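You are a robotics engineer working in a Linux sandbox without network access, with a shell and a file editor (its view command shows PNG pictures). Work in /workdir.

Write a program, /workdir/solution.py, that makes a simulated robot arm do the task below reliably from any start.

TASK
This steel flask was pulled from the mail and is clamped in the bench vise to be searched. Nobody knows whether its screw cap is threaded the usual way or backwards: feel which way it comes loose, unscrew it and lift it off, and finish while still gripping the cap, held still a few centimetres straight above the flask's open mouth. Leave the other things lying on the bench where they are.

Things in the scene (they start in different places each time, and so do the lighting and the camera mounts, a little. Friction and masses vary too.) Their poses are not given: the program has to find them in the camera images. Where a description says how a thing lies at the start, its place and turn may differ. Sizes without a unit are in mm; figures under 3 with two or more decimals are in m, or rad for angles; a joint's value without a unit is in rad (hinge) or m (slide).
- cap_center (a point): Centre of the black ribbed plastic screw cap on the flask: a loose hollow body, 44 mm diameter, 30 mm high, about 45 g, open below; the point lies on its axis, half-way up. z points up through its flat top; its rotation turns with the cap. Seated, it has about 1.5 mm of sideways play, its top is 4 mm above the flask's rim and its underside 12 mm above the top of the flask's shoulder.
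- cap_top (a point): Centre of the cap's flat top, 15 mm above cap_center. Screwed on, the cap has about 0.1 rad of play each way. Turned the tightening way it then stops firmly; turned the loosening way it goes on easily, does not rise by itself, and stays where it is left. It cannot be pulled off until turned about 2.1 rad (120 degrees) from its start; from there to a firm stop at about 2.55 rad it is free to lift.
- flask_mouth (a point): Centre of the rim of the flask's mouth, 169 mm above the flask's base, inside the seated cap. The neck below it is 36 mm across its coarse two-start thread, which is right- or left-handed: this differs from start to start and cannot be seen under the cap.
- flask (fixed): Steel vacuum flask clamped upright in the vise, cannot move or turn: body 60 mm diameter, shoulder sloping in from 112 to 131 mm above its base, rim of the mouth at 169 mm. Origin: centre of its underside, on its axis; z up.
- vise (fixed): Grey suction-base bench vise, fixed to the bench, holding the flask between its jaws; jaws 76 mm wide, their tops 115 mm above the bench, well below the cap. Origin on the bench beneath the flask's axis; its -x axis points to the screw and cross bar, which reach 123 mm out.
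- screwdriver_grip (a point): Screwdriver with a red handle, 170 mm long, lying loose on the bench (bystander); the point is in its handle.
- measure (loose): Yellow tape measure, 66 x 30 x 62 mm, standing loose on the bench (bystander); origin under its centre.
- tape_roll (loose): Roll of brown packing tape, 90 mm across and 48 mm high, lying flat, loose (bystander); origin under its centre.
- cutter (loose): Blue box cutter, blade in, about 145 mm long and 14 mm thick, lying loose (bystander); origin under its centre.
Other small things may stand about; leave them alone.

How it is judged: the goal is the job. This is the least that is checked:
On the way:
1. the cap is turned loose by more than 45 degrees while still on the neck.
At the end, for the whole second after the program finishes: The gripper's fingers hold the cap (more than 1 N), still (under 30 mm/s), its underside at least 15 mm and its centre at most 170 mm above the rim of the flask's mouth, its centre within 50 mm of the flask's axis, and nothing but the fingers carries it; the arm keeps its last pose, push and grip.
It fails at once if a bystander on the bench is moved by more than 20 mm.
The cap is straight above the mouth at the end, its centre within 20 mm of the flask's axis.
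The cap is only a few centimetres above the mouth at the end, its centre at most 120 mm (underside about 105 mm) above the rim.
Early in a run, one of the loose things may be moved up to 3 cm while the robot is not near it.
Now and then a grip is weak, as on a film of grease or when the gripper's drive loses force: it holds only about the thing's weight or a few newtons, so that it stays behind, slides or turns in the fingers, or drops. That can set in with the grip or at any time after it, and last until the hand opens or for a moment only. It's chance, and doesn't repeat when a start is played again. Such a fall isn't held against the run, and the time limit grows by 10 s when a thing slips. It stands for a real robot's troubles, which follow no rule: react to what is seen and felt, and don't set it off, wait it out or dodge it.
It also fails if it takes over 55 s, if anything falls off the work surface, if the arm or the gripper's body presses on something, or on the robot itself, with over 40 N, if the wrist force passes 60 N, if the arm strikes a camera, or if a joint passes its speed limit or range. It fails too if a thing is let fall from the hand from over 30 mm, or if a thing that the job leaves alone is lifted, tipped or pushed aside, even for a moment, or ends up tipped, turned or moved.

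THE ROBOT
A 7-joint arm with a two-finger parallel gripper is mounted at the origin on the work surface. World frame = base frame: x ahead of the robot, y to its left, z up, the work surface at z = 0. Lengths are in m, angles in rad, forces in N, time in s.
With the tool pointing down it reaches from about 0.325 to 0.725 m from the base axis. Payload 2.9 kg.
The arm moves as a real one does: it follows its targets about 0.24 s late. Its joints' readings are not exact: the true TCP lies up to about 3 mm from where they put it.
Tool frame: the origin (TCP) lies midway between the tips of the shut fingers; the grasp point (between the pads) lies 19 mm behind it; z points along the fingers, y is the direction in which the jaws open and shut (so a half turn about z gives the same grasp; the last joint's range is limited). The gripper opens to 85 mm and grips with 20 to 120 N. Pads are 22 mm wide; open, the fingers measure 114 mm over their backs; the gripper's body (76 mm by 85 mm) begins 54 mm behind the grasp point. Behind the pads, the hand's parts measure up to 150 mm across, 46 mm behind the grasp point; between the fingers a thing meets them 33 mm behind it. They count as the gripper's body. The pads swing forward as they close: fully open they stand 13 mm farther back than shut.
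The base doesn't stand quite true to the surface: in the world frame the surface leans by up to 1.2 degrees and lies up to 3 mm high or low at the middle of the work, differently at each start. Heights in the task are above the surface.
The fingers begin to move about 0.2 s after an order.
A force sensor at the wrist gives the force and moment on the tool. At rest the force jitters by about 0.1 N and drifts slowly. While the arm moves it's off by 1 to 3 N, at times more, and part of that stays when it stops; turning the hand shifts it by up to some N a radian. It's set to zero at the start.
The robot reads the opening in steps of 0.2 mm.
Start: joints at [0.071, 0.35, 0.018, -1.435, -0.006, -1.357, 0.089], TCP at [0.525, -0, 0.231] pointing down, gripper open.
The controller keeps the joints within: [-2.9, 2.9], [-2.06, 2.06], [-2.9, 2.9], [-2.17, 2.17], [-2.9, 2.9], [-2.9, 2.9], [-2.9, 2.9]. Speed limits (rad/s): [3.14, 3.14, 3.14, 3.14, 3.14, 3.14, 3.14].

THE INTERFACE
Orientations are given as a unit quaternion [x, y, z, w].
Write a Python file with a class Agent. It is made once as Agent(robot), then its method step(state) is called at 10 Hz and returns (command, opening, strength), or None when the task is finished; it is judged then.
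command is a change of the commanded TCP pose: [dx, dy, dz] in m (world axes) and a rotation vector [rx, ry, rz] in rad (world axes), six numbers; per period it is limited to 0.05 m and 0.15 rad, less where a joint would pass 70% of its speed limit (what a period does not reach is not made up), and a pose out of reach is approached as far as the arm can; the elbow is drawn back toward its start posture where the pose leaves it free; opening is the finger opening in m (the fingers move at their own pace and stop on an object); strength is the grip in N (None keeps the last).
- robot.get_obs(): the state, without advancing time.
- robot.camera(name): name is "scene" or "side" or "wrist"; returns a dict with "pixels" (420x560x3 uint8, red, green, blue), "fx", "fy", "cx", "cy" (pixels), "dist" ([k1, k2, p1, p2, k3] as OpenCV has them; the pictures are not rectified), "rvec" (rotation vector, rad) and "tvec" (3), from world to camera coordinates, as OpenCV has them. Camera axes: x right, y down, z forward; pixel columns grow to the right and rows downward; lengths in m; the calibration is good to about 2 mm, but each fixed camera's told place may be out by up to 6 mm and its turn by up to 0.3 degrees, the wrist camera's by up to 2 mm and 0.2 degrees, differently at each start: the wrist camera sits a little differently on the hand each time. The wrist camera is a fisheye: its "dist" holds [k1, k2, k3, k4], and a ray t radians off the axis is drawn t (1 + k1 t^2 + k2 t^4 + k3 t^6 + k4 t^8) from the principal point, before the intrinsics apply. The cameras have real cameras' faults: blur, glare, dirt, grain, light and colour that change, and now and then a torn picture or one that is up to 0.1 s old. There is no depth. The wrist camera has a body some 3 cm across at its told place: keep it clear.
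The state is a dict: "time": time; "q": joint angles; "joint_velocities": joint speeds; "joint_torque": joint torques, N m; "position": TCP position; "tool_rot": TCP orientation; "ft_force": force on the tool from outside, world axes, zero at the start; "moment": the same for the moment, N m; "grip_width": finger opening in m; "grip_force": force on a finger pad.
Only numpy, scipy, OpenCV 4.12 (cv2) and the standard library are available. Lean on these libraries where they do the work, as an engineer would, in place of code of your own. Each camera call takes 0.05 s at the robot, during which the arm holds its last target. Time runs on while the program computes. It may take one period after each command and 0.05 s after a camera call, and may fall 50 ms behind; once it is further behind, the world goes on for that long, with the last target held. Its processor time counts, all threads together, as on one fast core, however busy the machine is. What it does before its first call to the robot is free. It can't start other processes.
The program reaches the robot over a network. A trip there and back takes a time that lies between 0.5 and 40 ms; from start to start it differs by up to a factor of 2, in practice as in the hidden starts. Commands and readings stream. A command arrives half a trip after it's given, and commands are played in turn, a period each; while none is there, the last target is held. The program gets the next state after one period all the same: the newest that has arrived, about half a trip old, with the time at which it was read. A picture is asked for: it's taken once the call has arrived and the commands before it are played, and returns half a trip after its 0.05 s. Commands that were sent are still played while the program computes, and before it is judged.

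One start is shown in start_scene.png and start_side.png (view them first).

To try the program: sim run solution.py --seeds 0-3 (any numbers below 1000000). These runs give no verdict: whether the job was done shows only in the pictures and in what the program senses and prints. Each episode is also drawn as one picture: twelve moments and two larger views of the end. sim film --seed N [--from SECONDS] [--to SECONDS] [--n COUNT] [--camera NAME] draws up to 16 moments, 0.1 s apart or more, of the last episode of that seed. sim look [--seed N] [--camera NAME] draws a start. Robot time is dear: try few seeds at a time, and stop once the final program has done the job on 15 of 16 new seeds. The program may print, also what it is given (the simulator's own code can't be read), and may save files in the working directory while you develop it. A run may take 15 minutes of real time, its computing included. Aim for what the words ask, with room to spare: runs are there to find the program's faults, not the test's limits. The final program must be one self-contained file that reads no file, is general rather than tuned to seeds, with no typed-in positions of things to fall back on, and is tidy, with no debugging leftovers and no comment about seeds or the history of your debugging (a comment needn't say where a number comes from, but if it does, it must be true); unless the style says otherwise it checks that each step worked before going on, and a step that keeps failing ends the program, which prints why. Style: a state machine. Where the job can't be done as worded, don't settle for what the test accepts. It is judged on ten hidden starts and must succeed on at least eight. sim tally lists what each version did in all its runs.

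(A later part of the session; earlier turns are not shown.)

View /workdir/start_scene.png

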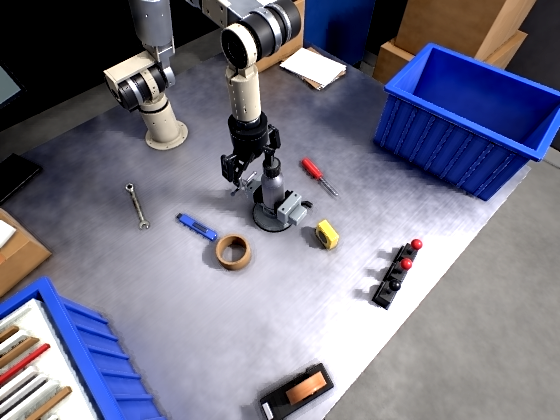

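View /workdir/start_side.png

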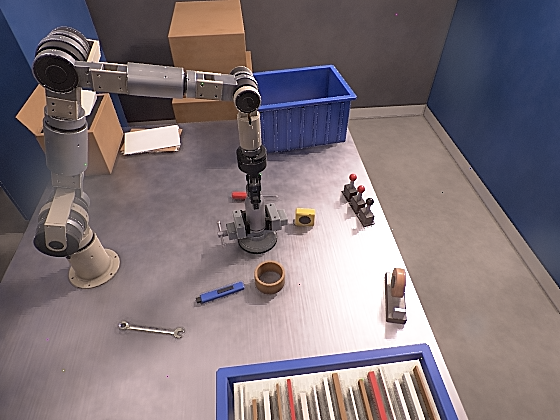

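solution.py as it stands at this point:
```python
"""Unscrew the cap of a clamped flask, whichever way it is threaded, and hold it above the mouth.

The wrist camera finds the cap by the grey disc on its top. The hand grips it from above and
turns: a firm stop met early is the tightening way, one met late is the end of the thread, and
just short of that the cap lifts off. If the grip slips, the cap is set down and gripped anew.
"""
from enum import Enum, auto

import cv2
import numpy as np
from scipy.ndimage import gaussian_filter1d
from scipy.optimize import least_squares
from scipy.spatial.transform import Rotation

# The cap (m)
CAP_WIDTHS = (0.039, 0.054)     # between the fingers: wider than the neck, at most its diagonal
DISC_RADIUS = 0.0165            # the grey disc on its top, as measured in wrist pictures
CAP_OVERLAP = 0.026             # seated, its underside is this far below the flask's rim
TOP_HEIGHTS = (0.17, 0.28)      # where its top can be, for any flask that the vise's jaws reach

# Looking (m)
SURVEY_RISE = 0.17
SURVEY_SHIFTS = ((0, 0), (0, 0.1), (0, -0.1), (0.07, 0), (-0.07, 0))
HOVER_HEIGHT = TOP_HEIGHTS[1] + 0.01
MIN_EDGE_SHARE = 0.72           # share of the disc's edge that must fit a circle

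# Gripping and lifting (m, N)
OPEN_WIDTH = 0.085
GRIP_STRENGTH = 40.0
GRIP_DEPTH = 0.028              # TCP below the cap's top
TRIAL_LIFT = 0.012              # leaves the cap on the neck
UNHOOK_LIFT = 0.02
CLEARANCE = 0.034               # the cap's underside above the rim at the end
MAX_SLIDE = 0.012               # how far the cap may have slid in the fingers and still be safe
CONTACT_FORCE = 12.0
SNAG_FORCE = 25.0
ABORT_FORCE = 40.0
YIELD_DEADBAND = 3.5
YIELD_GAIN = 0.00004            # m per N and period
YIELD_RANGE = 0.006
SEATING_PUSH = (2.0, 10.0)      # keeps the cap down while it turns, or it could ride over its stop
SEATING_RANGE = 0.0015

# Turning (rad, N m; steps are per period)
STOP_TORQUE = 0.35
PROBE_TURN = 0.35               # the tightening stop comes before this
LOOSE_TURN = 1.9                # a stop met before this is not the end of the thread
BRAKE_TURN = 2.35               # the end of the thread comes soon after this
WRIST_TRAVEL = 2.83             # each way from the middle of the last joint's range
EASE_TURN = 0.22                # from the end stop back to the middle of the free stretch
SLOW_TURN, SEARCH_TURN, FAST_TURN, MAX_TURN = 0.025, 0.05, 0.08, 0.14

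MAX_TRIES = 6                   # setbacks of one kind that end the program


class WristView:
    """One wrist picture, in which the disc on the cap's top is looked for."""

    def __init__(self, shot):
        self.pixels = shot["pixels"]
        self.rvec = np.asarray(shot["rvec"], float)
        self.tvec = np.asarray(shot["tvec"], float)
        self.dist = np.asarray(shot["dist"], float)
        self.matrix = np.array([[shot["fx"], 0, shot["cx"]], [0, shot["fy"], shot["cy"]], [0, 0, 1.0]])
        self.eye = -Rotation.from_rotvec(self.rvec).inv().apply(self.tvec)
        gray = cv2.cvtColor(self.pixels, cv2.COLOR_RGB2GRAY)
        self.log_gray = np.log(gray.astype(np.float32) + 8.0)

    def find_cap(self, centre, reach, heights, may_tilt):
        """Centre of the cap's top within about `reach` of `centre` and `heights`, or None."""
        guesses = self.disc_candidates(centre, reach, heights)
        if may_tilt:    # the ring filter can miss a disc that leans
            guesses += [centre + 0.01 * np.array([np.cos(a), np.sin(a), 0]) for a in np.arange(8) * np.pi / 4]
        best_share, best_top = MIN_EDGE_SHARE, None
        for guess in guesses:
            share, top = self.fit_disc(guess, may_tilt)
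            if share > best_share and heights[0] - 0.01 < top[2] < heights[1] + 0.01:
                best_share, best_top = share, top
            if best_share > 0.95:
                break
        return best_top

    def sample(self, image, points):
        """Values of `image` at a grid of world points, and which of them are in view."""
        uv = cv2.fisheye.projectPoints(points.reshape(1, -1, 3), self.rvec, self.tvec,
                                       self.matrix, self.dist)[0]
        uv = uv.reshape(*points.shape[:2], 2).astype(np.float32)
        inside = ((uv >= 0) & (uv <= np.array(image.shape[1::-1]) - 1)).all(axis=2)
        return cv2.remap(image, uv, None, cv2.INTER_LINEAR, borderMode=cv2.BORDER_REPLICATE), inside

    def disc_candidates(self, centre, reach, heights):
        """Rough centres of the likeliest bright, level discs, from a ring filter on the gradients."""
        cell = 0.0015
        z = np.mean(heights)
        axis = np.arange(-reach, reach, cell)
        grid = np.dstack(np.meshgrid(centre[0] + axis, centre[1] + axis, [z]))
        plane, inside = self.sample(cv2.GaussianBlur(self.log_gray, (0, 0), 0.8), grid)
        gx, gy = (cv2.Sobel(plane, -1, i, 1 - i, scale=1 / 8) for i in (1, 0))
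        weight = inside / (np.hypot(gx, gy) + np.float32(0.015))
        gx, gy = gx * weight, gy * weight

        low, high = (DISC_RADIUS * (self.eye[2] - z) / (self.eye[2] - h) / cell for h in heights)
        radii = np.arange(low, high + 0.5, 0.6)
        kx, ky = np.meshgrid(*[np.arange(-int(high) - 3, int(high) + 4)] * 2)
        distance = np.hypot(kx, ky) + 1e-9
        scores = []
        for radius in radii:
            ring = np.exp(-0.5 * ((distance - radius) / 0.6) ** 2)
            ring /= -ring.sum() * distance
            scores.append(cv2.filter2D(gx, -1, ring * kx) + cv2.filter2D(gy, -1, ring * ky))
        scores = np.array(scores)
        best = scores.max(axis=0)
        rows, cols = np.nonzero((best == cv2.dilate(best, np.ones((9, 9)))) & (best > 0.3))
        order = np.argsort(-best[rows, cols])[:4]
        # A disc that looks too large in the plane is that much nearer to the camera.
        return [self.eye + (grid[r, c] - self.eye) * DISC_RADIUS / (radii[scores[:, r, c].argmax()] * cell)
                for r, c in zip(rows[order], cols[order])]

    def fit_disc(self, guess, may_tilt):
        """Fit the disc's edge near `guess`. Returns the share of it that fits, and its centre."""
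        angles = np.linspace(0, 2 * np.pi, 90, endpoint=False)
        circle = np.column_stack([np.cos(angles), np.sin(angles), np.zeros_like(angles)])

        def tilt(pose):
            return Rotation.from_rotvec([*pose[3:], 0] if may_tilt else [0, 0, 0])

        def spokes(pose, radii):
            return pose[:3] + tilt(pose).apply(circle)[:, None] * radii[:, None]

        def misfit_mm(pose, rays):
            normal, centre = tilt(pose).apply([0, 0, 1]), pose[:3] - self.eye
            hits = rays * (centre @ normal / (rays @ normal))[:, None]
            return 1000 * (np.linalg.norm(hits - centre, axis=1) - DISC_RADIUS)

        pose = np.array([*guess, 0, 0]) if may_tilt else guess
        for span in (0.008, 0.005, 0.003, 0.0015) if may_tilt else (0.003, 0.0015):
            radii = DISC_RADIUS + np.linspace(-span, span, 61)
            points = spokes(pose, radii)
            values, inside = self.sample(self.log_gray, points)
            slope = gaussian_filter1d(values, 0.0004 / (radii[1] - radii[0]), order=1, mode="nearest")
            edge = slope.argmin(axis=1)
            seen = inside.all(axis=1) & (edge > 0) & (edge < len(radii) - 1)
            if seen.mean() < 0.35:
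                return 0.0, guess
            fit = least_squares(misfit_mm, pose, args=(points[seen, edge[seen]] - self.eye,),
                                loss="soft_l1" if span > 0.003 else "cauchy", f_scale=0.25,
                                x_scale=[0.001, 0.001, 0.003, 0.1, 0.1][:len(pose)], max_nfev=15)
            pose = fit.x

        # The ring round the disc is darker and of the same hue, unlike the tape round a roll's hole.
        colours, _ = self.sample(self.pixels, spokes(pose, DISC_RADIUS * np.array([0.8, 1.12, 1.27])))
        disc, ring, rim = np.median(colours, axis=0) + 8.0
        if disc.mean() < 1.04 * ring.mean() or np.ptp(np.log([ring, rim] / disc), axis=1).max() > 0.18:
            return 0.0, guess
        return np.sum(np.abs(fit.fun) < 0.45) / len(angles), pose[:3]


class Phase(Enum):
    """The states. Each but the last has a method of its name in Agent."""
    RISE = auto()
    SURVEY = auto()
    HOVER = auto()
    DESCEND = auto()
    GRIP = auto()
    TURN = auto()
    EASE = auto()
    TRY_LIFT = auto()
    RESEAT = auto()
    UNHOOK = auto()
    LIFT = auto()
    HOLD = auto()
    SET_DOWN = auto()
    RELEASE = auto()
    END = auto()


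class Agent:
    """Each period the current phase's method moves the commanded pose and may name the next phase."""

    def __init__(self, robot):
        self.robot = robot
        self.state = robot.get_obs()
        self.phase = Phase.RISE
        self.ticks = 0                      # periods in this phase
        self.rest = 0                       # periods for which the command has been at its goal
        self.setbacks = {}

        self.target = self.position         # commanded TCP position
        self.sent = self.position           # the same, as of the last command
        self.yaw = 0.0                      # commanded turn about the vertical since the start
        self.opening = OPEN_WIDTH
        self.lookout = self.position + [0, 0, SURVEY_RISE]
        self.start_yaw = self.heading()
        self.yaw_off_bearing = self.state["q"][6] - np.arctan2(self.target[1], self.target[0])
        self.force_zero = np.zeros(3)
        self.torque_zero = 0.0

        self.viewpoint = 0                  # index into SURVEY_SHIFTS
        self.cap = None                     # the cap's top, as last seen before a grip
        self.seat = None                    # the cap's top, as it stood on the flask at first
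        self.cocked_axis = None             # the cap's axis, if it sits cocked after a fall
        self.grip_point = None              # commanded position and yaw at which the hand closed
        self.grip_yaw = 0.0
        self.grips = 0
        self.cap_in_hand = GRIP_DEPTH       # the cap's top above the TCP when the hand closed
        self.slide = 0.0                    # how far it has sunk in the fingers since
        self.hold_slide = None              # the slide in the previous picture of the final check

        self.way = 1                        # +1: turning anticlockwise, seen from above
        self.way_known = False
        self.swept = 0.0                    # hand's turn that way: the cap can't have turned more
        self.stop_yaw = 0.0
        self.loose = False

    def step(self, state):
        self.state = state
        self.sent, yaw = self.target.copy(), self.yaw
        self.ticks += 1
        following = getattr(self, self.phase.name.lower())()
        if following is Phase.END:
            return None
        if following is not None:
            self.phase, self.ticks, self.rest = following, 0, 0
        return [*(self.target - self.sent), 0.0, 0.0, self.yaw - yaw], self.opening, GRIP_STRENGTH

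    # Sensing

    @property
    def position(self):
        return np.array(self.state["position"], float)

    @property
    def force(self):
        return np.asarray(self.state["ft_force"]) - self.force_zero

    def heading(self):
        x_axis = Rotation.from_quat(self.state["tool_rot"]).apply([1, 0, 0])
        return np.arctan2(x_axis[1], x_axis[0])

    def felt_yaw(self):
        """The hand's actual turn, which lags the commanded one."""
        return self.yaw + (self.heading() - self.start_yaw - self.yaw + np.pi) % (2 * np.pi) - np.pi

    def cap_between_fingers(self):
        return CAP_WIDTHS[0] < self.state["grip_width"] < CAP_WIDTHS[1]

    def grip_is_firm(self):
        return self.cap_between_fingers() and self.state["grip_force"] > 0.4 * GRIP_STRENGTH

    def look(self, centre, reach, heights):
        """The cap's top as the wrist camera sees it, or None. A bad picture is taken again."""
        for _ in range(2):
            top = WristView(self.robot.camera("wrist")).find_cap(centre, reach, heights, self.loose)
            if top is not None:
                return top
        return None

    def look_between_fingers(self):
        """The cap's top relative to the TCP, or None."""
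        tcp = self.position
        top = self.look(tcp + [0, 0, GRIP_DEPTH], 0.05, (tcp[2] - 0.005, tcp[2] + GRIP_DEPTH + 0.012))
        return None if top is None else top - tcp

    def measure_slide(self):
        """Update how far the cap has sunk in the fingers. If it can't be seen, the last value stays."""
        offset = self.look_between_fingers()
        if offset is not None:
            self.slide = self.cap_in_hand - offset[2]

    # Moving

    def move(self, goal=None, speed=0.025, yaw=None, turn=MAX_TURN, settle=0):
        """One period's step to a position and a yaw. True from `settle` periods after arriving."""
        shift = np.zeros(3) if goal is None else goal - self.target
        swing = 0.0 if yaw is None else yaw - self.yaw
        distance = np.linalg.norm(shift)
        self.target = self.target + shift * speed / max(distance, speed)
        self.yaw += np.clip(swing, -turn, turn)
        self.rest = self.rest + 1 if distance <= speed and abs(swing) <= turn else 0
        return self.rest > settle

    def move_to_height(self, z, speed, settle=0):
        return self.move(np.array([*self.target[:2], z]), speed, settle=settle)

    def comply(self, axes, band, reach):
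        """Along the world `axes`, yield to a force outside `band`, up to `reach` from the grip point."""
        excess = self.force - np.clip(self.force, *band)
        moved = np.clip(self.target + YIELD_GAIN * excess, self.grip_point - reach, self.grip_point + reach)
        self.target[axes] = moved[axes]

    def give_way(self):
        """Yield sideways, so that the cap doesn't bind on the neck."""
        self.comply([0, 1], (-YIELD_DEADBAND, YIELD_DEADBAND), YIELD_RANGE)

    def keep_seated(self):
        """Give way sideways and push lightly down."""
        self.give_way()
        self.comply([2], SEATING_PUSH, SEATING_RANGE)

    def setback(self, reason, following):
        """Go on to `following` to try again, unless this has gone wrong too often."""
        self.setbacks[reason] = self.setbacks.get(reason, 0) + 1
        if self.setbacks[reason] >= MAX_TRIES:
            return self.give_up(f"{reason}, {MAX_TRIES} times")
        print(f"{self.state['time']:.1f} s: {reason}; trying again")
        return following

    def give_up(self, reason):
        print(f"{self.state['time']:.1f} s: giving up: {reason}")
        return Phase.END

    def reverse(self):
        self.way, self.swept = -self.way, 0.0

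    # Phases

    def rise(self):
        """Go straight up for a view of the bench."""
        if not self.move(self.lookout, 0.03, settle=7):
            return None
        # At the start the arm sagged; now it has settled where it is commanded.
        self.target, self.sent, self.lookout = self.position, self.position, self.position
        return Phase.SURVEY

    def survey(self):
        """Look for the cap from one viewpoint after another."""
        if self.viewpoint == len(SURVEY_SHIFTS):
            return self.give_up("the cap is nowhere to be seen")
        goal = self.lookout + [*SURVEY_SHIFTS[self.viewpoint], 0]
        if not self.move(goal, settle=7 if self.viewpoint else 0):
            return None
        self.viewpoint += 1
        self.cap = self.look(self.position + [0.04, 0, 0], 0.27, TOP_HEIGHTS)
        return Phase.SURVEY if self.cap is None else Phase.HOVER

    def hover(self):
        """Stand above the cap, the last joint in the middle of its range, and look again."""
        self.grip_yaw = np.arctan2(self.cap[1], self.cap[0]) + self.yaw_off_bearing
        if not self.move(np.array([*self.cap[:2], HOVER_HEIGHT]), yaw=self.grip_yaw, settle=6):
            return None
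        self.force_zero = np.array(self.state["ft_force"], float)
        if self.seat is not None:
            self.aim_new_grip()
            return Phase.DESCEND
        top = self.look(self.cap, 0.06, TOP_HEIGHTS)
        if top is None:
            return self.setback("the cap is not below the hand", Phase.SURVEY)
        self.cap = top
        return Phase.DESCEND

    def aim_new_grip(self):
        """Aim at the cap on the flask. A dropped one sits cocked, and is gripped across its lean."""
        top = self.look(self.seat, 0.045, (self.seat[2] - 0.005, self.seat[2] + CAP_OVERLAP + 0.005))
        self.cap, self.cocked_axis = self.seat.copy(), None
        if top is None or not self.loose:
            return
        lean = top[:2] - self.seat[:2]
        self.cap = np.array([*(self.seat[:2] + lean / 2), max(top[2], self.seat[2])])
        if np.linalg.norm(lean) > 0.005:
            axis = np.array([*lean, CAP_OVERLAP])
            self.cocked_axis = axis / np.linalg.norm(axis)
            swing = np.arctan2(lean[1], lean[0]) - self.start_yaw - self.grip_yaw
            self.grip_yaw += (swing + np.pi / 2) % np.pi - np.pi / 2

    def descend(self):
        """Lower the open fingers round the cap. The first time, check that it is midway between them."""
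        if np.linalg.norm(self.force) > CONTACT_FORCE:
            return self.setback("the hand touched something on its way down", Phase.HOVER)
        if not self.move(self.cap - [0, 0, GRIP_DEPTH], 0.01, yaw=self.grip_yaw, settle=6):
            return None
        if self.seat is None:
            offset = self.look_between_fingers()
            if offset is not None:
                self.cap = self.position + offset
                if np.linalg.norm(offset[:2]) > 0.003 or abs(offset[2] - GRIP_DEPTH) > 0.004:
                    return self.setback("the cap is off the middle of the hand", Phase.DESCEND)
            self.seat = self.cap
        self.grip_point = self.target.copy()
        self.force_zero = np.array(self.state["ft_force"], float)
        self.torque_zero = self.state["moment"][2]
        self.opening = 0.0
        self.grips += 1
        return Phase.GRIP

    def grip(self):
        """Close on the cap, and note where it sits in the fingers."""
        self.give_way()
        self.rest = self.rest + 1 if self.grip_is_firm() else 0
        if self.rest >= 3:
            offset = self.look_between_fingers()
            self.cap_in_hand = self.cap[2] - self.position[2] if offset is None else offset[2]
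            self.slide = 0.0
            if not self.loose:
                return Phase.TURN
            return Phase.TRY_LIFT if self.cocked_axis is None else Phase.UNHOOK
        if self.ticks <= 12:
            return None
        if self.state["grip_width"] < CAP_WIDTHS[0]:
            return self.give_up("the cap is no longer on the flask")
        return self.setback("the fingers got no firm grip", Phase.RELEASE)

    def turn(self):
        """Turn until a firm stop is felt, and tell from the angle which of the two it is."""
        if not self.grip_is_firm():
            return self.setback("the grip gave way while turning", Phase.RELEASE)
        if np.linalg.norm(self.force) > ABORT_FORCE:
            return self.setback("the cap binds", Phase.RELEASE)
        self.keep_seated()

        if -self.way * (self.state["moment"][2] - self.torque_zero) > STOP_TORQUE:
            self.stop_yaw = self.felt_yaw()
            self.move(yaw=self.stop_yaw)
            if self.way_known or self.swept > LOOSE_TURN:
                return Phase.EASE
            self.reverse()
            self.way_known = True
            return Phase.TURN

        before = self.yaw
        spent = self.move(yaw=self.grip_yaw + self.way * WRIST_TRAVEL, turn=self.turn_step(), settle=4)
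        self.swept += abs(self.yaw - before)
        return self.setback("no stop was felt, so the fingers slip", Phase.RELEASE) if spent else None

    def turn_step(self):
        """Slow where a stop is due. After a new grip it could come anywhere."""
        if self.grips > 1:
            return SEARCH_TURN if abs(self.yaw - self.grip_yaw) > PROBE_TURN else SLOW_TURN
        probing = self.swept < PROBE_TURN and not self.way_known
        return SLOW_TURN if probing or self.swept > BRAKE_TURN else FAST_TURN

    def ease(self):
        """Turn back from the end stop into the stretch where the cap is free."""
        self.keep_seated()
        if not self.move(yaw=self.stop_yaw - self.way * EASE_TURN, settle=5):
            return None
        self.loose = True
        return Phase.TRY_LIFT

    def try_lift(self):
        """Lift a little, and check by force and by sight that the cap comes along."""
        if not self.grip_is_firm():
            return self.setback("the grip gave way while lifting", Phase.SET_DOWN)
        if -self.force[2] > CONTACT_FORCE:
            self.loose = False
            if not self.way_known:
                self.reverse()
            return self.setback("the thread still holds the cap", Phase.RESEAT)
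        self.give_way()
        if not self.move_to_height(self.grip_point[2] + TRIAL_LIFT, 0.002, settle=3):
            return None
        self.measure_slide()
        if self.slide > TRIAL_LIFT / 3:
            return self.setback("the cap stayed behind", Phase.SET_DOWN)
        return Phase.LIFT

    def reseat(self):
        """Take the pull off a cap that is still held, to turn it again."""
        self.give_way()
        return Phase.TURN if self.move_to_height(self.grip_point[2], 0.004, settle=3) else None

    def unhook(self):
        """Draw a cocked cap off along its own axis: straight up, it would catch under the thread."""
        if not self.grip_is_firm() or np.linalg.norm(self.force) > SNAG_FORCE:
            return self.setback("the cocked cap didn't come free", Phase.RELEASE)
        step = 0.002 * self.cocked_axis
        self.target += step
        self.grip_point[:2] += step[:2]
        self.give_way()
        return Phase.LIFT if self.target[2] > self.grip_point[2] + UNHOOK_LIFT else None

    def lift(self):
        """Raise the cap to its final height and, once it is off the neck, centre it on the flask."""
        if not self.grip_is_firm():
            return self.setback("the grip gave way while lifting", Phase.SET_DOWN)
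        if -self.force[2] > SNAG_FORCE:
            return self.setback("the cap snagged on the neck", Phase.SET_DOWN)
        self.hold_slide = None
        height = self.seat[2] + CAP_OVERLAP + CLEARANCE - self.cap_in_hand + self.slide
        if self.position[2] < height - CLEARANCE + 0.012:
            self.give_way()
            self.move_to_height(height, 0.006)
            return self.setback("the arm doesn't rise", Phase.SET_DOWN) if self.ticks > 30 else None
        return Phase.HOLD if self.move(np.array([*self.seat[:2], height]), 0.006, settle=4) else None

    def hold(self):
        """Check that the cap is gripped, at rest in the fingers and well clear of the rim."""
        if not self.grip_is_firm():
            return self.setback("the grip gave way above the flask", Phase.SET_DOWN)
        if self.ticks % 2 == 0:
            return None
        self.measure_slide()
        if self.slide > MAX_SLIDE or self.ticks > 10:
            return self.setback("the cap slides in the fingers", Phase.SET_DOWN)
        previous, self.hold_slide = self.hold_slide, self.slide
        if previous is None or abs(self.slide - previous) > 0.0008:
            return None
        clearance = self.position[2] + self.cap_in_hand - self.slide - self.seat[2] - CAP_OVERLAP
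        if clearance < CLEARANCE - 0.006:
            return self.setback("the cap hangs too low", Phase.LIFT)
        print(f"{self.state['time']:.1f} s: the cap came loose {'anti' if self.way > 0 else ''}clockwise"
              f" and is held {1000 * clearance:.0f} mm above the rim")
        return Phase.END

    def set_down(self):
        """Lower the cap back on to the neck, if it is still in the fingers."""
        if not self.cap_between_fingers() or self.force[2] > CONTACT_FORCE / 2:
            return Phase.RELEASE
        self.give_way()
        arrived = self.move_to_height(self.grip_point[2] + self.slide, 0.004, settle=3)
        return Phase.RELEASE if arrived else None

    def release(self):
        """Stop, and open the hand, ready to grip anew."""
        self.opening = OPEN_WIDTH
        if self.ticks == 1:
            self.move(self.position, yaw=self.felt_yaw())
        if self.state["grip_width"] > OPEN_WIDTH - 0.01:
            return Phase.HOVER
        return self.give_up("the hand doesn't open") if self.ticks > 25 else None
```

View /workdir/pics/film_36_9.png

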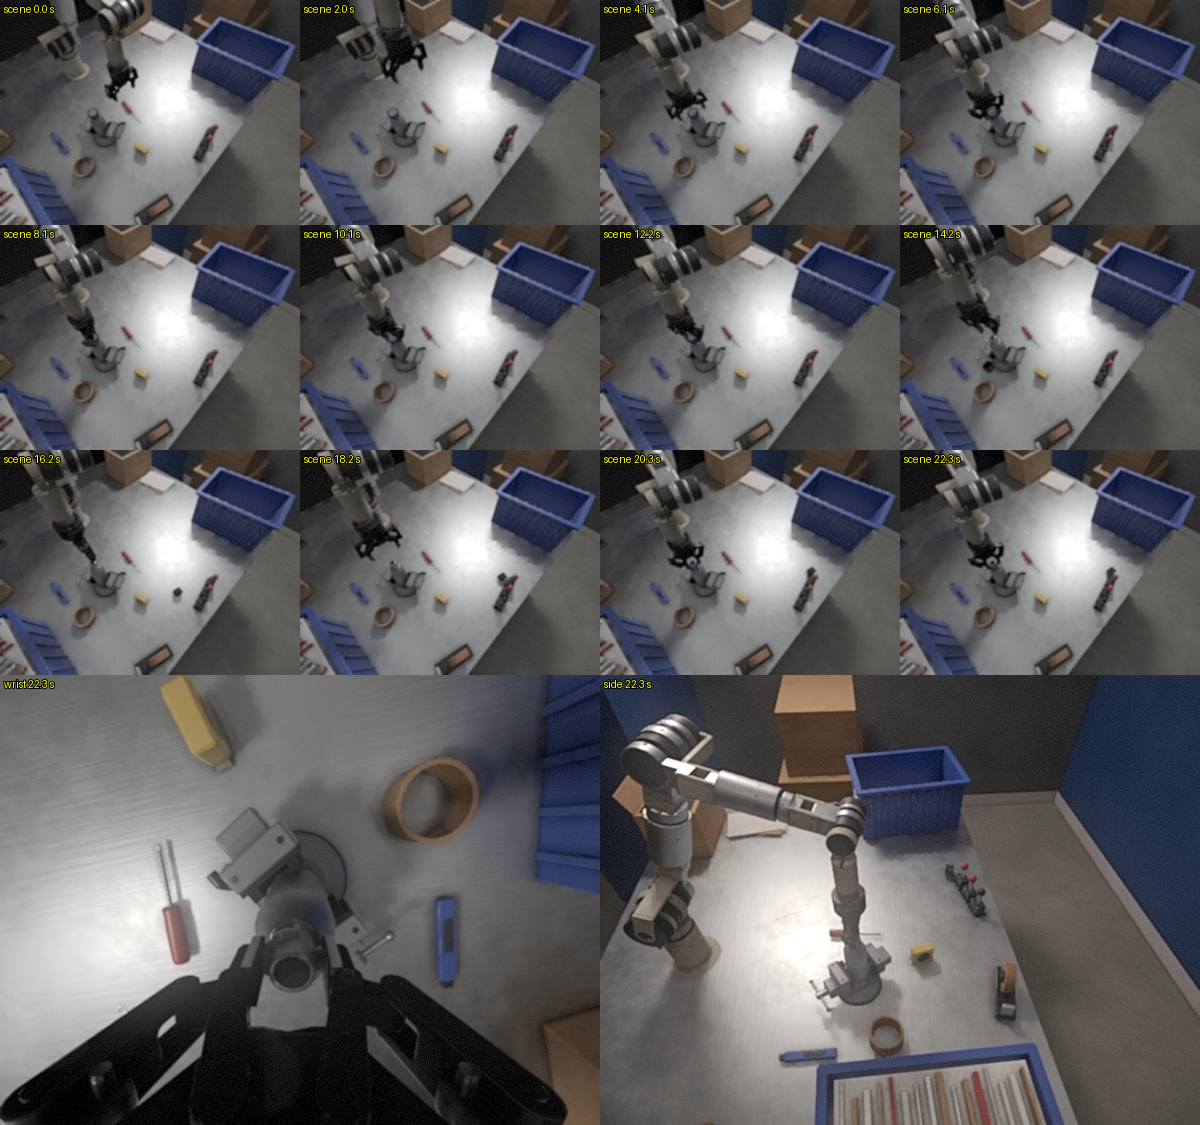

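```bash
cd /workdir; python3 - <<'E'
s=open('solution.py').read()
def rep(a,b):
    global s
    assert s.count(a)==1,a
    s=s.replace(a,b)
rep('''        if self.state["grip_width"] < CAP_WIDTHS[0]:
            return self.give_up("the cap is no longer on the flask")
        return self.setback("the fingers got no firm grip", Phase.RELEASE)
''','''        self.cap_lost = self.state["grip_width"] < CAP_WIDTHS[0]
        return Phase.RELEASE if self.cap_lost else self.setback("the fingers got no firm grip", Phase.RELEASE)
''')
rep('''OPEN_WIDTH - 0.01:
            return Phase.HOVER
''','''OPEN_WIDTH - 0.01:
            return self.give_up("the cap is no longer on the flask") if self.cap_lost else Phase.HOVER
''')
rep("        self.loose = False\n\n    def step","        self.loose = False\n        self.cap_lost = False\n\n    def step")
open('solution.py','w').write(s)
E
mk(){ cat > inj.txt <<E
def active(s,st):
    if 't' not in s.mem and s.phase.name=='$2': s.mem['t']=st['time']; s.mem['g']=s.grips
    if s.phase.name=='RELEASE' and 't' in s.mem: s.mem['over']=1
    return 't' in s.mem and 'over' not in s.mem and st['time']<s.mem['t']+$3
def inject(s,st,o):
    return (o[0],0.047,o[2]) if $4 and active(s,st) else o
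_step=Agent.step
def step(s,st):
    if active(s,st) or ($4 and 't' in s.mem and 'over' not in s.mem and st['time']<s.mem['t']+$3+.7): st=dict(st,grip_force=41.0 if $4 else 2.0)
    return _step(s,st)
Agent.step=step
E
cat solution.py wrap.txt inj.txt > $1; }
mk d1.py TURN 99 True; mk d2.py TURN 1.8 True; mk d3.py HOLD 99 False
sim run d1.py --seeds 0,5; sim run d2.py --seeds 1,6; sim run d3.py --seeds 2,11
```

```text
seed 0: ran (29.75 s, 0.15 s of it while the program computed)
  peaks (forces smoothed over 0.04 s; joint_speed as a share of its limit): {'wrist_N': 22.62, 'joint_speed': 0.43}
  printed:
    11.5 s: no stop was felt, so the fingers slip; trying again
    18.7 s: the thread still holds the cap; trying again
    28.4 s: the cap came loose clockwise and is held 35 mm above the rim
    RISE@0.0 SURVEY@1.3 HOVER@1.5 DESCEND@2.8 GRIP@4.4 TURN@5.3 RELEASE@11.6 HOVER@12.2 DESCEND@14.9 GRIP@16.4 TURN@17.3 EASE@18.0 TRY_LIFT@18.7 RESEAT@18.8 TURN@19.2 EASE@25.0 TRY_LIFT@25.7 LIFT@26.9 HOLD@28.1
    /workdir/data/r1536751.pkl seat [ 0.5705 -0.0652  0.236 ] slide 0.0001 maxMz 0.98 q7 2.75 shots 9 dxy [-0.0002 -0.0006]
seed 5: ran (27.46 s, 0.06 s of it while the program computed)
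  peaks (forces smoothed over 0.04 s; joint_speed as a share of its limit): {'wrist_N': 6.88, 'joint_speed': 0.43}
  printed:
    11.7 s: no stop was felt, so the fingers slip; trying again
    26.1 s: the cap came loose anticlockwise and is held 35 mm above the rim
    RISE@0.0 SURVEY@1.3 HOVER@1.5 DESCEND@3.0 GRIP@4.6 TURN@5.5 RELEASE@11.8 HOVER@12.4 DESCEND@15.1 GRIP@16.6 TURN@17.5 EASE@22.8 TRY_LIFT@23.5 LIFT@24.6 HOLD@25.8
    /workdir/data/r1536011.pkl seat [0.5482 0.1585 0.234 ] slide 0.0005 maxMz 1.34 q7 2.76 shots 9 dxy [-0.0003 -0.0003]
seed 0 drawn, picture: /workdir/pics/film_38_0.png
seed 5 drawn, picture: /workdir/pics/film_38_5.png
2 run
seed 1: ran (17.32 s, 0.07 s of it while the program computed)
  peaks (forces smoothed over 0.04 s; joint_speed as a share of its limit): {'wrist_N': 17.3, 'joint_speed': 0.55}
  printed:
    15.9 s: the cap came loose clockwise and is held 35 mm above the rim
    RISE@0.0 SURVEY@1.3 HOVER@1.5 DESCEND@2.9 GRIP@4.5 TURN@5.4 EASE@12.6 TRY_LIFT@13.3 LIFT@14.3 HOLD@15.7
    /workdir/data/r1540990.pkl seat [0.5596 0.1302 0.235 ] slide -0.0000 maxMz 1.86 q7 1.90 shots 7 dxy [0.0002 0.0001]
seed 6: ran (23.92 s, 0.07 s of it while the program computed)
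  peaks (forces smoothed over 0.04 s; joint_speed as a share of its limit): {'wrist_N': 6.25, 'joint_speed': 0.43}
  printed:
    11.5 s: no stop was felt, so the fingers slip; trying again
    22.5 s: the cap came loose anticlockwise and is held 36 mm above the rim
    RISE@0.0 SURVEY@1.3 HOVER@1.5 DESCEND@2.8 GRIP@4.4 TURN@5.3 RELEASE@11.6 HOVER@12.2 DESCEND@15.0 GRIP@16.5 TURN@17.4 EASE@19.1 TRY_LIFT@19.9 LIFT@20.9 HOLD@22.2
    /workdir/data/r1542461.pkl seat [0.5717 0.0699 0.2367] slide -0.0001 maxMz 1.15 q7 2.75 shots 9 dxy [ 0.0002 -0.0005]
seed 1 drawn, picture: /workdir/pics/film_40_1.png
seed 6 drawn, picture: /workdir/pics/film_40_6.png
2 run
seed 2: ran (25.04 s, 0.07 s of it while the program computed)
  peaks (forces smoothed over 0.04 s; joint_speed as a share of its limit): {'wrist_N': 21.43, 'joint_speed': 0.44}
  printed:
    13.6 s: the grip gave way above the flask; trying again
    23.7 s: the cap came loose clockwise and is held 35 mm above the rim
    RISE@0.0 SURVEY@1.3 HOVER@1.5 DESCEND@2.7 GRIP@4.3 TURN@5.2 EASE@10.6 TRY_LIFT@11.3 LIFT@12.2 HOLD@13.6 SET_DOWN@13.7 RELEASE@15.6 HOVER@16.1 DESCEND@18.6 GRIP@20.1 TRY_LIFT@21.0 LIFT@22.1 HOLD@23.4
    /workdir/data/r1548042.pkl seat [ 0.5278 -0.0575  0.2315] slide -0.0000 maxMz 1.11 q7 2.61 shots 10 dxy [ 0.0001 -0.0005]
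seed 11: ran (26.64 s, 1.93 s of it while the program computed)
  peaks (forces smoothed over 0.04 s; joint_speed as a share of its limit): {'wrist_N': 32.77, 'joint_speed': 0.45}
  printed:
    13.6 s: the grip gave way above the flask; trying again
    24.7 s: the cap came loose anticlockwise and is held 35 mm above the rim
    RISE@0.0 SURVEY@1.3 HOVER@1.5 DESCEND@2.9 GRIP@4.6 TURN@5.5 EASE@10.7 TRY_LIFT@11.4 LIFT@12.4 HOLD@13.6 SET_DOWN@13.7 RELEASE@15.0 HOVER@15.6 DESCEND@18.4 GRIP@20.0 TRY_LIFT@21.2 LIFT@22.7 HOLD@24.0
    /workdir/data/r1549542.pkl seat [0.4252 0.0442 0.2264] slide 0.0000 maxMz 0.74 q7 2.58 shots 15 dxy [-0.0002 -0.0004]
seed 2 drawn, picture: /workdir/pics/film_42_2.png
seed 11 drawn, picture: /workdir/pics/film_42_11.png
2 run
```

```bash
cd /workdir; sed -i 's/self.grip_point\[2\] + self.slide, 0.004, settle=3/self.grip_point[2] + self.slide, 0.0025, settle=3/' solution.py; cat solution.py; awk 'length>112' solution.py; python3 -m pyflakes solution.py 2>&1 | head
```

```bash
cd /workdir; sim run solution.py --seeds 100-107
```

```text
"""Unscrew the cap of a clamped flask, whichever way it is threaded, and hold it above the mouth.

The wrist camera finds the cap by the grey disc on its top. The hand grips it from above and
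turns: a firm stop met early is the tightening way, one met late is the end of the thread, and
just short of that the cap lifts off. If the grip slips, the cap is set down and gripped anew.
"""
from enum import Enum, auto

import cv2
import numpy as np
from scipy.ndimage import gaussian_filter1d
from scipy.optimize import least_squares
from scipy.spatial.transform import Rotation

# The cap (m)
CAP_WIDTHS = (0.039, 0.054)     # between the fingers: wider than the neck, at most its diagonal
DISC_RADIUS = 0.0165            # the grey disc on its top, as measured in wrist pictures
CAP_OVERLAP = 0.026             # seated, its underside is this far below the flask's rim
TOP_HEIGHTS = (0.17, 0.28)      # where its top can be, for any flask that the vise's jaws reach

# Looking (m)
SURVEY_RISE = 0.17
SURVEY_SHIFTS = ((0, 0), (0, 0.1), (0, -0.1), (0.07, 0), (-0.07, 0))
HOVER_HEIGHT = TOP_HEIGHTS[1] + 0.01
MIN_EDGE_SHARE = 0.72           # share of the disc's edge that must fit a circle

# Gripping and lifting (m, N)
OPEN_WIDTH = 0.085
GRIP_STRENGTH = 40.0
GRIP_DEPTH = 0.028              # TCP below the cap's top
TRIAL_LIFT = 0.012              # leaves the cap on the neck
UNHOOK_LIFT = 0.02
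CLEARANCE = 0.034               # the cap's underside above the rim at the end
MAX_SLIDE = 0.012               # how far the cap may have slid in the fingers and still be safe
CONTACT_FORCE = 12.0
SNAG_FORCE = 25.0
ABORT_FORCE = 40.0
YIELD_DEADBAND = 3.5
YIELD_GAIN = 0.00004            # m per N and period
YIELD_RANGE = 0.006
SEATING_PUSH = (2.0, 10.0)      # keeps the cap down while it turns, or it could ride over its stop
SEATING_RANGE = 0.0015

# Turning (rad, N m; steps are per period)
STOP_TORQUE = 0.35
PROBE_TURN = 0.35               # the tightening stop comes before this
LOOSE_TURN = 1.9                # a stop met before this is not the end of the thread
BRAKE_TURN = 2.35               # the end of the thread comes soon after this
WRIST_TRAVEL = 2.83             # each way from the middle of the last joint's range
EASE_TURN = 0.22                # from the end stop back to the middle of the free stretch
SLOW_TURN, SEARCH_TURN, FAST_TURN, MAX_TURN = 0.025, 0.05, 0.08, 0.14

MAX_TRIES = 6                   # setbacks of one kind that end the program


class WristView:
    """One wrist picture, in which the disc on the cap's top is looked for."""

    def __init__(self, shot):
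        self.pixels = shot["pixels"]
        self.rvec = np.asarray(shot["rvec"], float)
        self.tvec = np.asarray(shot["tvec"], float)
        self.dist = np.asarray(shot["dist"], float)
        self.matrix = np.array([[shot["fx"], 0, shot["cx"]], [0, shot["fy"], shot["cy"]], [0, 0, 1.0]])
        self.eye = -Rotation.from_rotvec(self.rvec).inv().apply(self.tvec)
        gray = cv2.cvtColor(self.pixels, cv2.COLOR_RGB2GRAY)
        self.log_gray = np.log(gray.astype(np.float32) + 8.0)

    def find_cap(self, centre, reach, heights, may_tilt):
        """Centre of the cap's top within about `reach` of `centre` and `heights`, or None."""
        guesses = self.disc_candidates(centre, reach, heights)
        if may_tilt:    # the ring filter can miss a disc that leans
            guesses += [centre + 0.01 * np.array([np.cos(a), np.sin(a), 0]) for a in np.arange(8) * np.pi / 4]
        best_share, best_top = MIN_EDGE_SHARE, None
        for guess in guesses:
            share, top = self.fit_disc(guess, may_tilt)
            if share > best_share and heights[0] - 0.01 < top[2] < heights[1] + 0.01:
                best_share, best_top = share, top
            if best_share > 0.95:
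                break
        return best_top

    def sample(self, image, points):
        """Values of `image` at a grid of world points, and which of them are in view."""
        uv = cv2.fisheye.projectPoints(points.reshape(1, -1, 3), self.rvec, self.tvec,
                                       self.matrix, self.dist)[0]
        uv = uv.reshape(*points.shape[:2], 2).astype(np.float32)
        inside = ((uv >= 0) & (uv <= np.array(image.shape[1::-1]) - 1)).all(axis=2)
        return cv2.remap(image, uv, None, cv2.INTER_LINEAR, borderMode=cv2.BORDER_REPLICATE), inside

    def disc_candidates(self, centre, reach, heights):
        """Rough centres of the likeliest bright, level discs, from a ring filter on the gradients."""
        cell = 0.0015
        z = np.mean(heights)
        axis = np.arange(-reach, reach, cell)
        grid = np.dstack(np.meshgrid(centre[0] + axis, centre[1] + axis, [z]))
        plane, inside = self.sample(cv2.GaussianBlur(self.log_gray, (0, 0), 0.8), grid)
        gx, gy = (cv2.Sobel(plane, -1, i, 1 - i, scale=1 / 8) for i in (1, 0))
        weight = inside / (np.hypot(gx, gy) + np.float32(0.015))
        gx, gy = gx * weight, gy * weight

        low, high = (DISC_RADIUS * (self.eye[2] - z) / (self.eye[2] - h) / cell for h in heights)
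        radii = np.arange(low, high + 0.5, 0.6)
        kx, ky = np.meshgrid(*[np.arange(-int(high) - 3, int(high) + 4)] * 2)
        distance = np.hypot(kx, ky) + 1e-9
        scores = []
        for radius in radii:
            ring = np.exp(-0.5 * ((distance - radius) / 0.6) ** 2)
            ring /= -ring.sum() * distance
            scores.append(cv2.filter2D(gx, -1, ring * kx) + cv2.filter2D(gy, -1, ring * ky))
        scores = np.array(scores)
        best = scores.max(axis=0)
        rows, cols = np.nonzero((best == cv2.dilate(best, np.ones((9, 9)))) & (best > 0.3))
        order = np.argsort(-best[rows, cols])[:4]
        # A disc that looks too large in the plane is that much nearer to the camera.
        return [self.eye + (grid[r, c] - self.eye) * DISC_RADIUS / (radii[scores[:, r, c].argmax()] * cell)
                for r, c in zip(rows[order], cols[order])]

    def fit_disc(self, guess, may_tilt):
        """Fit the disc's edge near `guess`. Returns the share of it that fits, and its centre."""
        angles = np.linspace(0, 2 * np.pi, 90, endpoint=False)
        circle = np.column_stack([np.cos(angles), np.sin(angles), np.zeros_like(angles)])

        def tilt(pose):
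            return Rotation.from_rotvec([*pose[3:], 0] if may_tilt else [0, 0, 0])

        def spokes(pose, radii):
            return pose[:3] + tilt(pose).apply(circle)[:, None] * radii[:, None]

        def misfit_mm(pose, rays):
            normal, centre = tilt(pose).apply([0, 0, 1]), pose[:3] - self.eye
            hits = rays * (centre @ normal / (rays @ normal))[:, None]
            return 1000 * (np.linalg.norm(hits - centre, axis=1) - DISC_RADIUS)

        pose = np.array([*guess, 0, 0]) if may_tilt else guess
        for span in (0.008, 0.005, 0.003, 0.0015) if may_tilt else (0.003, 0.0015):
            radii = DISC_RADIUS + np.linspace(-span, span, 61)
            points = spokes(pose, radii)
            values, inside = self.sample(self.log_gray, points)
            slope = gaussian_filter1d(values, 0.0004 / (radii[1] - radii[0]), order=1, mode="nearest")
            edge = slope.argmin(axis=1)
            seen = inside.all(axis=1) & (edge > 0) & (edge < len(radii) - 1)
            if seen.mean() < 0.35:
                return 0.0, guess
            fit = least_squares(misfit_mm, pose, args=(points[seen, edge[seen]] - self.eye,),
                                loss="soft_l1" if span > 0.003 else "cauchy", f_scale=0.25,
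                                x_scale=[0.001, 0.001, 0.003, 0.1, 0.1][:len(pose)], max_nfev=15)
            pose = fit.x

        # The ring round the disc is darker and of the same hue, unlike the tape round a roll's hole.
        colours, _ = self.sample(self.pixels, spokes(pose, DISC_RADIUS * np.array([0.8, 1.12, 1.27])))
        disc, ring, rim = np.median(colours, axis=0) + 8.0
        if disc.mean() < 1.04 * ring.mean() or np.ptp(np.log([ring, rim] / disc), axis=1).max() > 0.18:
            return 0.0, guess
        return np.sum(np.abs(fit.fun) < 0.45) / len(angles), pose[:3]


class Phase(Enum):
    """The states. Each but the last has a method of its name in Agent."""
    RISE = auto()
    SURVEY = auto()
    HOVER = auto()
    DESCEND = auto()
    GRIP = auto()
    TURN = auto()
    EASE = auto()
    TRY_LIFT = auto()
    RESEAT = auto()
    UNHOOK = auto()
    LIFT = auto()
    HOLD = auto()
    SET_DOWN = auto()
    RELEASE = auto()
    END = auto()


class Agent:
    """Each period the current phase's method moves the commanded pose and may name the next phase."""

    def __init__(self, robot):
        self.robot = robot
        self.state = robot.get_obs()
        self.phase = Phase.RISE
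        self.ticks = 0                      # periods in this phase
        self.rest = 0                       # periods for which the command has been at its goal
        self.setbacks = {}

        self.target = self.position         # commanded TCP position
        self.sent = self.position           # the same, as of the last command
        self.yaw = 0.0                      # commanded turn about the vertical since the start
        self.opening = OPEN_WIDTH
        self.lookout = self.position + [0, 0, SURVEY_RISE]
        self.start_yaw = self.heading()
        self.yaw_off_bearing = self.state["q"][6] - np.arctan2(self.target[1], self.target[0])
        self.force_zero = np.zeros(3)
        self.torque_zero = 0.0

        self.viewpoint = 0                  # index into SURVEY_SHIFTS
        self.cap = None                     # the cap's top, as last seen before a grip
        self.seat = None                    # the cap's top, as it stood on the flask at first
        self.cocked_axis = None             # the cap's axis, if it sits cocked after a fall
        self.grip_point = None              # commanded position and yaw at which the hand closed
        self.grip_yaw = 0.0
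        self.grips = 0
        self.cap_in_hand = GRIP_DEPTH       # the cap's top above the TCP when the hand closed
        self.slide = 0.0                    # how far it has sunk in the fingers since
        self.hold_slide = None              # the slide in the previous picture of the final check

        self.way = 1                        # +1: turning anticlockwise, seen from above
        self.way_known = False
        self.swept = 0.0                    # hand's turn that way: the cap can't have turned more
        self.stop_yaw = 0.0
        self.loose = False
        self.cap_lost = False

    def step(self, state):
        self.state = state
        self.sent, yaw = self.target.copy(), self.yaw
        self.ticks += 1
        following = getattr(self, self.phase.name.lower())()
        if following is Phase.END:
            return None
        if following is not None:
            self.phase, self.ticks, self.rest = following, 0, 0
        return [*(self.target - self.sent), 0.0, 0.0, self.yaw - yaw], self.opening, GRIP_STRENGTH

    # Sensing

    @property
    def position(self):
        return np.array(self.state["position"], float)

    @property
    def force(self):
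        return np.asarray(self.state["ft_force"]) - self.force_zero

    def heading(self):
        x_axis = Rotation.from_quat(self.state["tool_rot"]).apply([1, 0, 0])
        return np.arctan2(x_axis[1], x_axis[0])

    def felt_yaw(self):
        """The hand's actual turn, which lags the commanded one."""
        return self.yaw + (self.heading() - self.start_yaw - self.yaw + np.pi) % (2 * np.pi) - np.pi

    def cap_between_fingers(self):
        return CAP_WIDTHS[0] < self.state["grip_width"] < CAP_WIDTHS[1]

    def grip_is_firm(self):
        return self.cap_between_fingers() and self.state["grip_force"] > 0.4 * GRIP_STRENGTH

    def look(self, centre, reach, heights):
        """The cap's top as the wrist camera sees it, or None. A bad picture is taken again."""
        for _ in range(2):
            top = WristView(self.robot.camera("wrist")).find_cap(centre, reach, heights, self.loose)
            if top is not None:
                return top
        return None

    def look_between_fingers(self):
        """The cap's top relative to the TCP, or None."""
        tcp = self.position
        top = self.look(tcp + [0, 0, GRIP_DEPTH], 0.05, (tcp[2] - 0.005, tcp[2] + GRIP_DEPTH + 0.012))
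        return None if top is None else top - tcp

    def measure_slide(self):
        """Update how far the cap has sunk in the fingers. If it can't be seen, the last value stays."""
        offset = self.look_between_fingers()
        if offset is not None:
            self.slide = self.cap_in_hand - offset[2]

    # Moving

    def move(self, goal=None, speed=0.025, yaw=None, turn=MAX_TURN, settle=0):
        """One period's step to a position and a yaw. True from `settle` periods after arriving."""
        shift = np.zeros(3) if goal is None else goal - self.target
        swing = 0.0 if yaw is None else yaw - self.yaw
        distance = np.linalg.norm(shift)
        self.target = self.target + shift * speed / max(distance, speed)
        self.yaw += np.clip(swing, -turn, turn)
        self.rest = self.rest + 1 if distance <= speed and abs(swing) <= turn else 0
        return self.rest > settle

    def move_to_height(self, z, speed, settle=0):
        return self.move(np.array([*self.target[:2], z]), speed, settle=settle)

    def comply(self, axes, band, reach):
        """Along the world `axes`, yield to a force outside `band`, up to `reach` from the grip point."""
        excess = self.force - np.clip(self.force, *band)
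        moved = np.clip(self.target + YIELD_GAIN * excess, self.grip_point - reach, self.grip_point + reach)
        self.target[axes] = moved[axes]

    def give_way(self):
        """Yield sideways, so that the cap doesn't bind on the neck."""
        self.comply([0, 1], (-YIELD_DEADBAND, YIELD_DEADBAND), YIELD_RANGE)

    def keep_seated(self):
        """Give way sideways and push lightly down."""
        self.give_way()
        self.comply([2], SEATING_PUSH, SEATING_RANGE)

    def setback(self, reason, following):
        """Go on to `following` to try again, unless this has gone wrong too often."""
        self.setbacks[reason] = self.setbacks.get(reason, 0) + 1
        if self.setbacks[reason] >= MAX_TRIES:
            return self.give_up(f"{reason}, {MAX_TRIES} times")
        print(f"{self.state['time']:.1f} s: {reason}; trying again")
        return following

    def give_up(self, reason):
        print(f"{self.state['time']:.1f} s: giving up: {reason}")
        return Phase.END

    def reverse(self):
        self.way, self.swept = -self.way, 0.0

    # Phases

    def rise(self):
        """Go straight up for a view of the bench."""
        if not self.move(self.lookout, 0.03, settle=7):
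            return None
        # At the start the arm sagged; now it has settled where it is commanded.
        self.target, self.sent, self.lookout = self.position, self.position, self.position
        return Phase.SURVEY

    def survey(self):
        """Look for the cap from one viewpoint after another."""
        if self.viewpoint == len(SURVEY_SHIFTS):
            return self.give_up("the cap is nowhere to be seen")
        goal = self.lookout + [*SURVEY_SHIFTS[self.viewpoint], 0]
        if not self.move(goal, settle=7 if self.viewpoint else 0):
            return None
        self.viewpoint += 1
        self.cap = self.look(self.position + [0.04, 0, 0], 0.27, TOP_HEIGHTS)
        return Phase.SURVEY if self.cap is None else Phase.HOVER

    def hover(self):
        """Stand above the cap, the last joint in the middle of its range, and look again."""
        self.grip_yaw = np.arctan2(self.cap[1], self.cap[0]) + self.yaw_off_bearing
        if not self.move(np.array([*self.cap[:2], HOVER_HEIGHT]), yaw=self.grip_yaw, settle=6):
            return None
        self.force_zero = np.array(self.state["ft_force"], float)
        if self.seat is not None:
            self.aim_new_grip()
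            return Phase.DESCEND
        top = self.look(self.cap, 0.06, TOP_HEIGHTS)
        if top is None:
            return self.setback("the cap is not below the hand", Phase.SURVEY)
        self.cap = top
        return Phase.DESCEND

    def aim_new_grip(self):
        """Aim at the cap on the flask. A dropped one sits cocked, and is gripped across its lean."""
        top = self.look(self.seat, 0.045, (self.seat[2] - 0.005, self.seat[2] + CAP_OVERLAP + 0.005))
        self.cap, self.cocked_axis = self.seat.copy(), None
        if top is None or not self.loose:
            return
        lean = top[:2] - self.seat[:2]
        self.cap = np.array([*(self.seat[:2] + lean / 2), max(top[2], self.seat[2])])
        if np.linalg.norm(lean) > 0.005:
            axis = np.array([*lean, CAP_OVERLAP])
            self.cocked_axis = axis / np.linalg.norm(axis)
            swing = np.arctan2(lean[1], lean[0]) - self.start_yaw - self.grip_yaw
            self.grip_yaw += (swing + np.pi / 2) % np.pi - np.pi / 2

    def descend(self):
        """Lower the open fingers round the cap. The first time, check that it is midway between them."""
        if np.linalg.norm(self.force) > CONTACT_FORCE:
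            return self.setback("the hand touched something on its way down", Phase.HOVER)
        if not self.move(self.cap - [0, 0, GRIP_DEPTH], 0.01, yaw=self.grip_yaw, settle=6):
            return None
        if self.seat is None:
            offset = self.look_between_fingers()
            if offset is not None:
                self.cap = self.position + offset
                if np.linalg.norm(offset[:2]) > 0.003 or abs(offset[2] - GRIP_DEPTH) > 0.004:
                    return self.setback("the cap is off the middle of the hand", Phase.DESCEND)
            self.seat = self.cap
        self.grip_point = self.target.copy()
        self.force_zero = np.array(self.state["ft_force"], float)
        self.torque_zero = self.state["moment"][2]
        self.opening = 0.0
        self.grips += 1
        return Phase.GRIP

    def grip(self):
        """Close on the cap, and note where it sits in the fingers."""
        self.give_way()
        self.rest = self.rest + 1 if self.grip_is_firm() else 0
        if self.rest >= 3:
            offset = self.look_between_fingers()
            self.cap_in_hand = self.cap[2] - self.position[2] if offset is None else offset[2]
            self.slide = 0.0
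            if not self.loose:
                return Phase.TURN
            return Phase.TRY_LIFT if self.cocked_axis is None else Phase.UNHOOK
        if self.ticks <= 12:
            return None
        self.cap_lost = self.state["grip_width"] < CAP_WIDTHS[0]
        return Phase.RELEASE if self.cap_lost else self.setback("the fingers got no firm grip", Phase.RELEASE)

    def turn(self):
        """Turn until a firm stop is felt, and tell from the angle which of the two it is."""
        if not self.grip_is_firm():
            return self.setback("the grip gave way while turning", Phase.RELEASE)
        if np.linalg.norm(self.force) > ABORT_FORCE:
            return self.setback("the cap binds", Phase.RELEASE)
        self.keep_seated()

        if -self.way * (self.state["moment"][2] - self.torque_zero) > STOP_TORQUE:
            self.stop_yaw = self.felt_yaw()
            self.move(yaw=self.stop_yaw)
            if self.way_known or self.swept > LOOSE_TURN:
                return Phase.EASE
            self.reverse()
            self.way_known = True
            return Phase.TURN

        before = self.yaw
        spent = self.move(yaw=self.grip_yaw + self.way * WRIST_TRAVEL, turn=self.turn_step(), settle=4)
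        self.swept += abs(self.yaw - before)
        return self.setback("no stop was felt, so the fingers slip", Phase.RELEASE) if spent else None

    def turn_step(self):
        """Slow where a stop is due. After a new grip it could come anywhere."""
        if self.grips > 1:
            return SEARCH_TURN if abs(self.yaw - self.grip_yaw) > PROBE_TURN else SLOW_TURN
        probing = self.swept < PROBE_TURN and not self.way_known
        return SLOW_TURN if probing or self.swept > BRAKE_TURN else FAST_TURN

    def ease(self):
        """Turn back from the end stop into the stretch where the cap is free."""
        self.keep_seated()
        if not self.move(yaw=self.stop_yaw - self.way * EASE_TURN, settle=5):
            return None
        self.loose = True
        return Phase.TRY_LIFT

    def try_lift(self):
        """Lift a little, and check by force and by sight that the cap comes along."""
        if not self.grip_is_firm():
            return self.setback("the grip gave way while lifting", Phase.SET_DOWN)
        if -self.force[2] > CONTACT_FORCE:
            self.loose = False
            if not self.way_known:
                self.reverse()
            return self.setback("the thread still holds the cap", Phase.RESEAT)
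        self.give_way()
        if not self.move_to_height(self.grip_point[2] + TRIAL_LIFT, 0.002, settle=3):
            return None
        self.measure_slide()
        if self.slide > TRIAL_LIFT / 3:
            return self.setback("the cap stayed behind", Phase.SET_DOWN)
        return Phase.LIFT

    def reseat(self):
        """Take the pull off a cap that is still held, to turn it again."""
        self.give_way()
        return Phase.TURN if self.move_to_height(self.grip_point[2], 0.004, settle=3) else None

    def unhook(self):
        """Draw a cocked cap off along its own axis: straight up, it would catch under the thread."""
        if not self.grip_is_firm() or np.linalg.norm(self.force) > SNAG_FORCE:
            return self.setback("the cocked cap didn't come free", Phase.RELEASE)
        step = 0.002 * self.cocked_axis
        self.target += step
        self.grip_point[:2] += step[:2]
        self.give_way()
        return Phase.LIFT if self.target[2] > self.grip_point[2] + UNHOOK_LIFT else None

    def lift(self):
        """Raise the cap to its final height and, once it is off the neck, centre it on the flask."""
        if not self.grip_is_firm():
            return self.setback("the grip gave way while lifting", Phase.SET_DOWN)
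        if -self.force[2] > SNAG_FORCE:
            return self.setback("the cap snagged on the neck", Phase.SET_DOWN)
        self.hold_slide = None
        height = self.seat[2] + CAP_OVERLAP + CLEARANCE - self.cap_in_hand + self.slide
        if self.position[2] < height - CLEARANCE + 0.012:
            self.give_way()
            self.move_to_height(height, 0.006)
            return self.setback("the arm doesn't rise", Phase.SET_DOWN) if self.ticks > 30 else None
        return Phase.HOLD if self.move(np.array([*self.seat[:2], height]), 0.006, settle=4) else None

    def hold(self):
        """Check that the cap is gripped, at rest in the fingers and well clear of the rim."""
        if not self.grip_is_firm():
            return self.setback("the grip gave way above the flask", Phase.SET_DOWN)
        if self.ticks % 2 == 0:
            return None
        self.measure_slide()
        if self.slide > MAX_SLIDE or self.ticks > 10:
            return self.setback("the cap slides in the fingers", Phase.SET_DOWN)
        previous, self.hold_slide = self.hold_slide, self.slide
        if previous is None or abs(self.slide - previous) > 0.0008:
            return None
        clearance = self.position[2] + self.cap_in_hand - self.slide - self.seat[2] - CAP_OVERLAP
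        if clearance < CLEARANCE - 0.006:
            return self.setback("the cap hangs too low", Phase.LIFT)
        print(f"{self.state['time']:.1f} s: the cap came loose {'anti' if self.way > 0 else ''}clockwise"
              f" and is held {1000 * clearance:.0f} mm above the rim")
        return Phase.END

    def set_down(self):
        """Lower the cap back on to the neck, if it is still in the fingers."""
        if not self.cap_between_fingers() or self.force[2] > CONTACT_FORCE / 2:
            return Phase.RELEASE
        self.give_way()
        arrived = self.move_to_height(self.grip_point[2] + self.slide, 0.0025, settle=3)
        return Phase.RELEASE if arrived else None

    def release(self):
        """Stop, and open the hand, ready to grip anew."""
        self.opening = OPEN_WIDTH
        if self.ticks == 1:
            self.move(self.position, yaw=self.felt_yaw())
        if self.state["grip_width"] > OPEN_WIDTH - 0.01:
            return self.give_up("the cap is no longer on the flask") if self.cap_lost else Phase.HOVER
        return self.give_up("the hand doesn't open") if self.ticks > 25 else None
```

```text
seed 100: ran (16.72 s, 1.15 s of it while the program computed)
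  peaks (forces smoothed over 0.04 s; joint_speed as a share of its limit): {'wrist_N': 9.28, 'joint_speed': 0.25}
  printed:
    14.8 s: the cap came loose anticlockwise and is held 44 mm above the rim
seed 101: ran (16.47 s, 0.87 s of it while the program computed)
  peaks (forces smoothed over 0.04 s; joint_speed as a share of its limit): {'wrist_N': 19.96, 'joint_speed': 0.25}
  printed:
    14.6 s: the cap came loose clockwise and is held 35 mm above the rim
seed 102: ran (15.35 s, 0.07 s of it while the program computed)
  peaks (forces smoothed over 0.04 s; joint_speed as a share of its limit): {'wrist_N': 22.26, 'joint_speed': 0.25}
  printed:
    13.9 s: the cap came loose clockwise and is held 33 mm above the rim
seed 103: ran (15.59 s, 0.07 s of it while the program computed)
  peaks (forces smoothed over 0.04 s; joint_speed as a share of its limit): {'wrist_N': 13.03, 'joint_speed': 0.25}
  printed:
    14.2 s: the cap came loose anticlockwise and is held 35 mm above the rim
seed 104: ran (15.22 s, 0.07 s of it while the program computed)
  peaks (forces smoothed over 0.04 s; joint_speed as a share of its limit): {'wrist_N': 18.13, 'joint_speed': 0.25}
  printed:
    13.8 s: the cap came loose anticlockwise and is held 36 mm above the rim
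seed 105: ran (16.16 s, 0.47 s of it while the program computed)
  peaks (forces smoothed over 0.04 s; joint_speed as a share of its limit): {'wrist_N': 21.32, 'joint_speed': 0.25}
  printed:
    14.8 s: the cap came loose clockwise and is held 32 mm above the rim
seed 106: ran (19.92 s, 0.42 s of it while the program computed)
  peaks (forces smoothed over 0.04 s; joint_speed as a share of its limit): {'wrist_N': 9.99, 'joint_speed': 0.25}
  printed:
    18.5 s: the cap came loose anticlockwise and is held 35 mm above the rim
seed 107: ran (15.72 s, 0.1 s of it while the program computed)
  peaks (forces smoothed over 0.04 s; joint_speed as a share of its limit): {'wrist_N': 21.27, 'joint_speed': 0.25}
  printed:
    14.3 s: the cap came loose clockwise and is held 35 mm above the rim
seed 100 drawn, picture: /workdir/pics/film_50_100.png
seed 101 drawn, picture: /workdir/pics/film_50_101.png
seed 102 drawn, picture: /workdir/pics/film_50_102.png
seed 103 drawn, picture: /workdir/pics/film_50_103.png
seed 104 drawn, picture: /workdir/pics/film_50_104.png
seed 105 drawn, picture: /workdir/pics/film_50_105.png
seed 106 drawn, picture: /workdir/pics/film_50_106.png
seed 107 drawn, picture: /workdir/pics/film_50_107.png
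8 run
```

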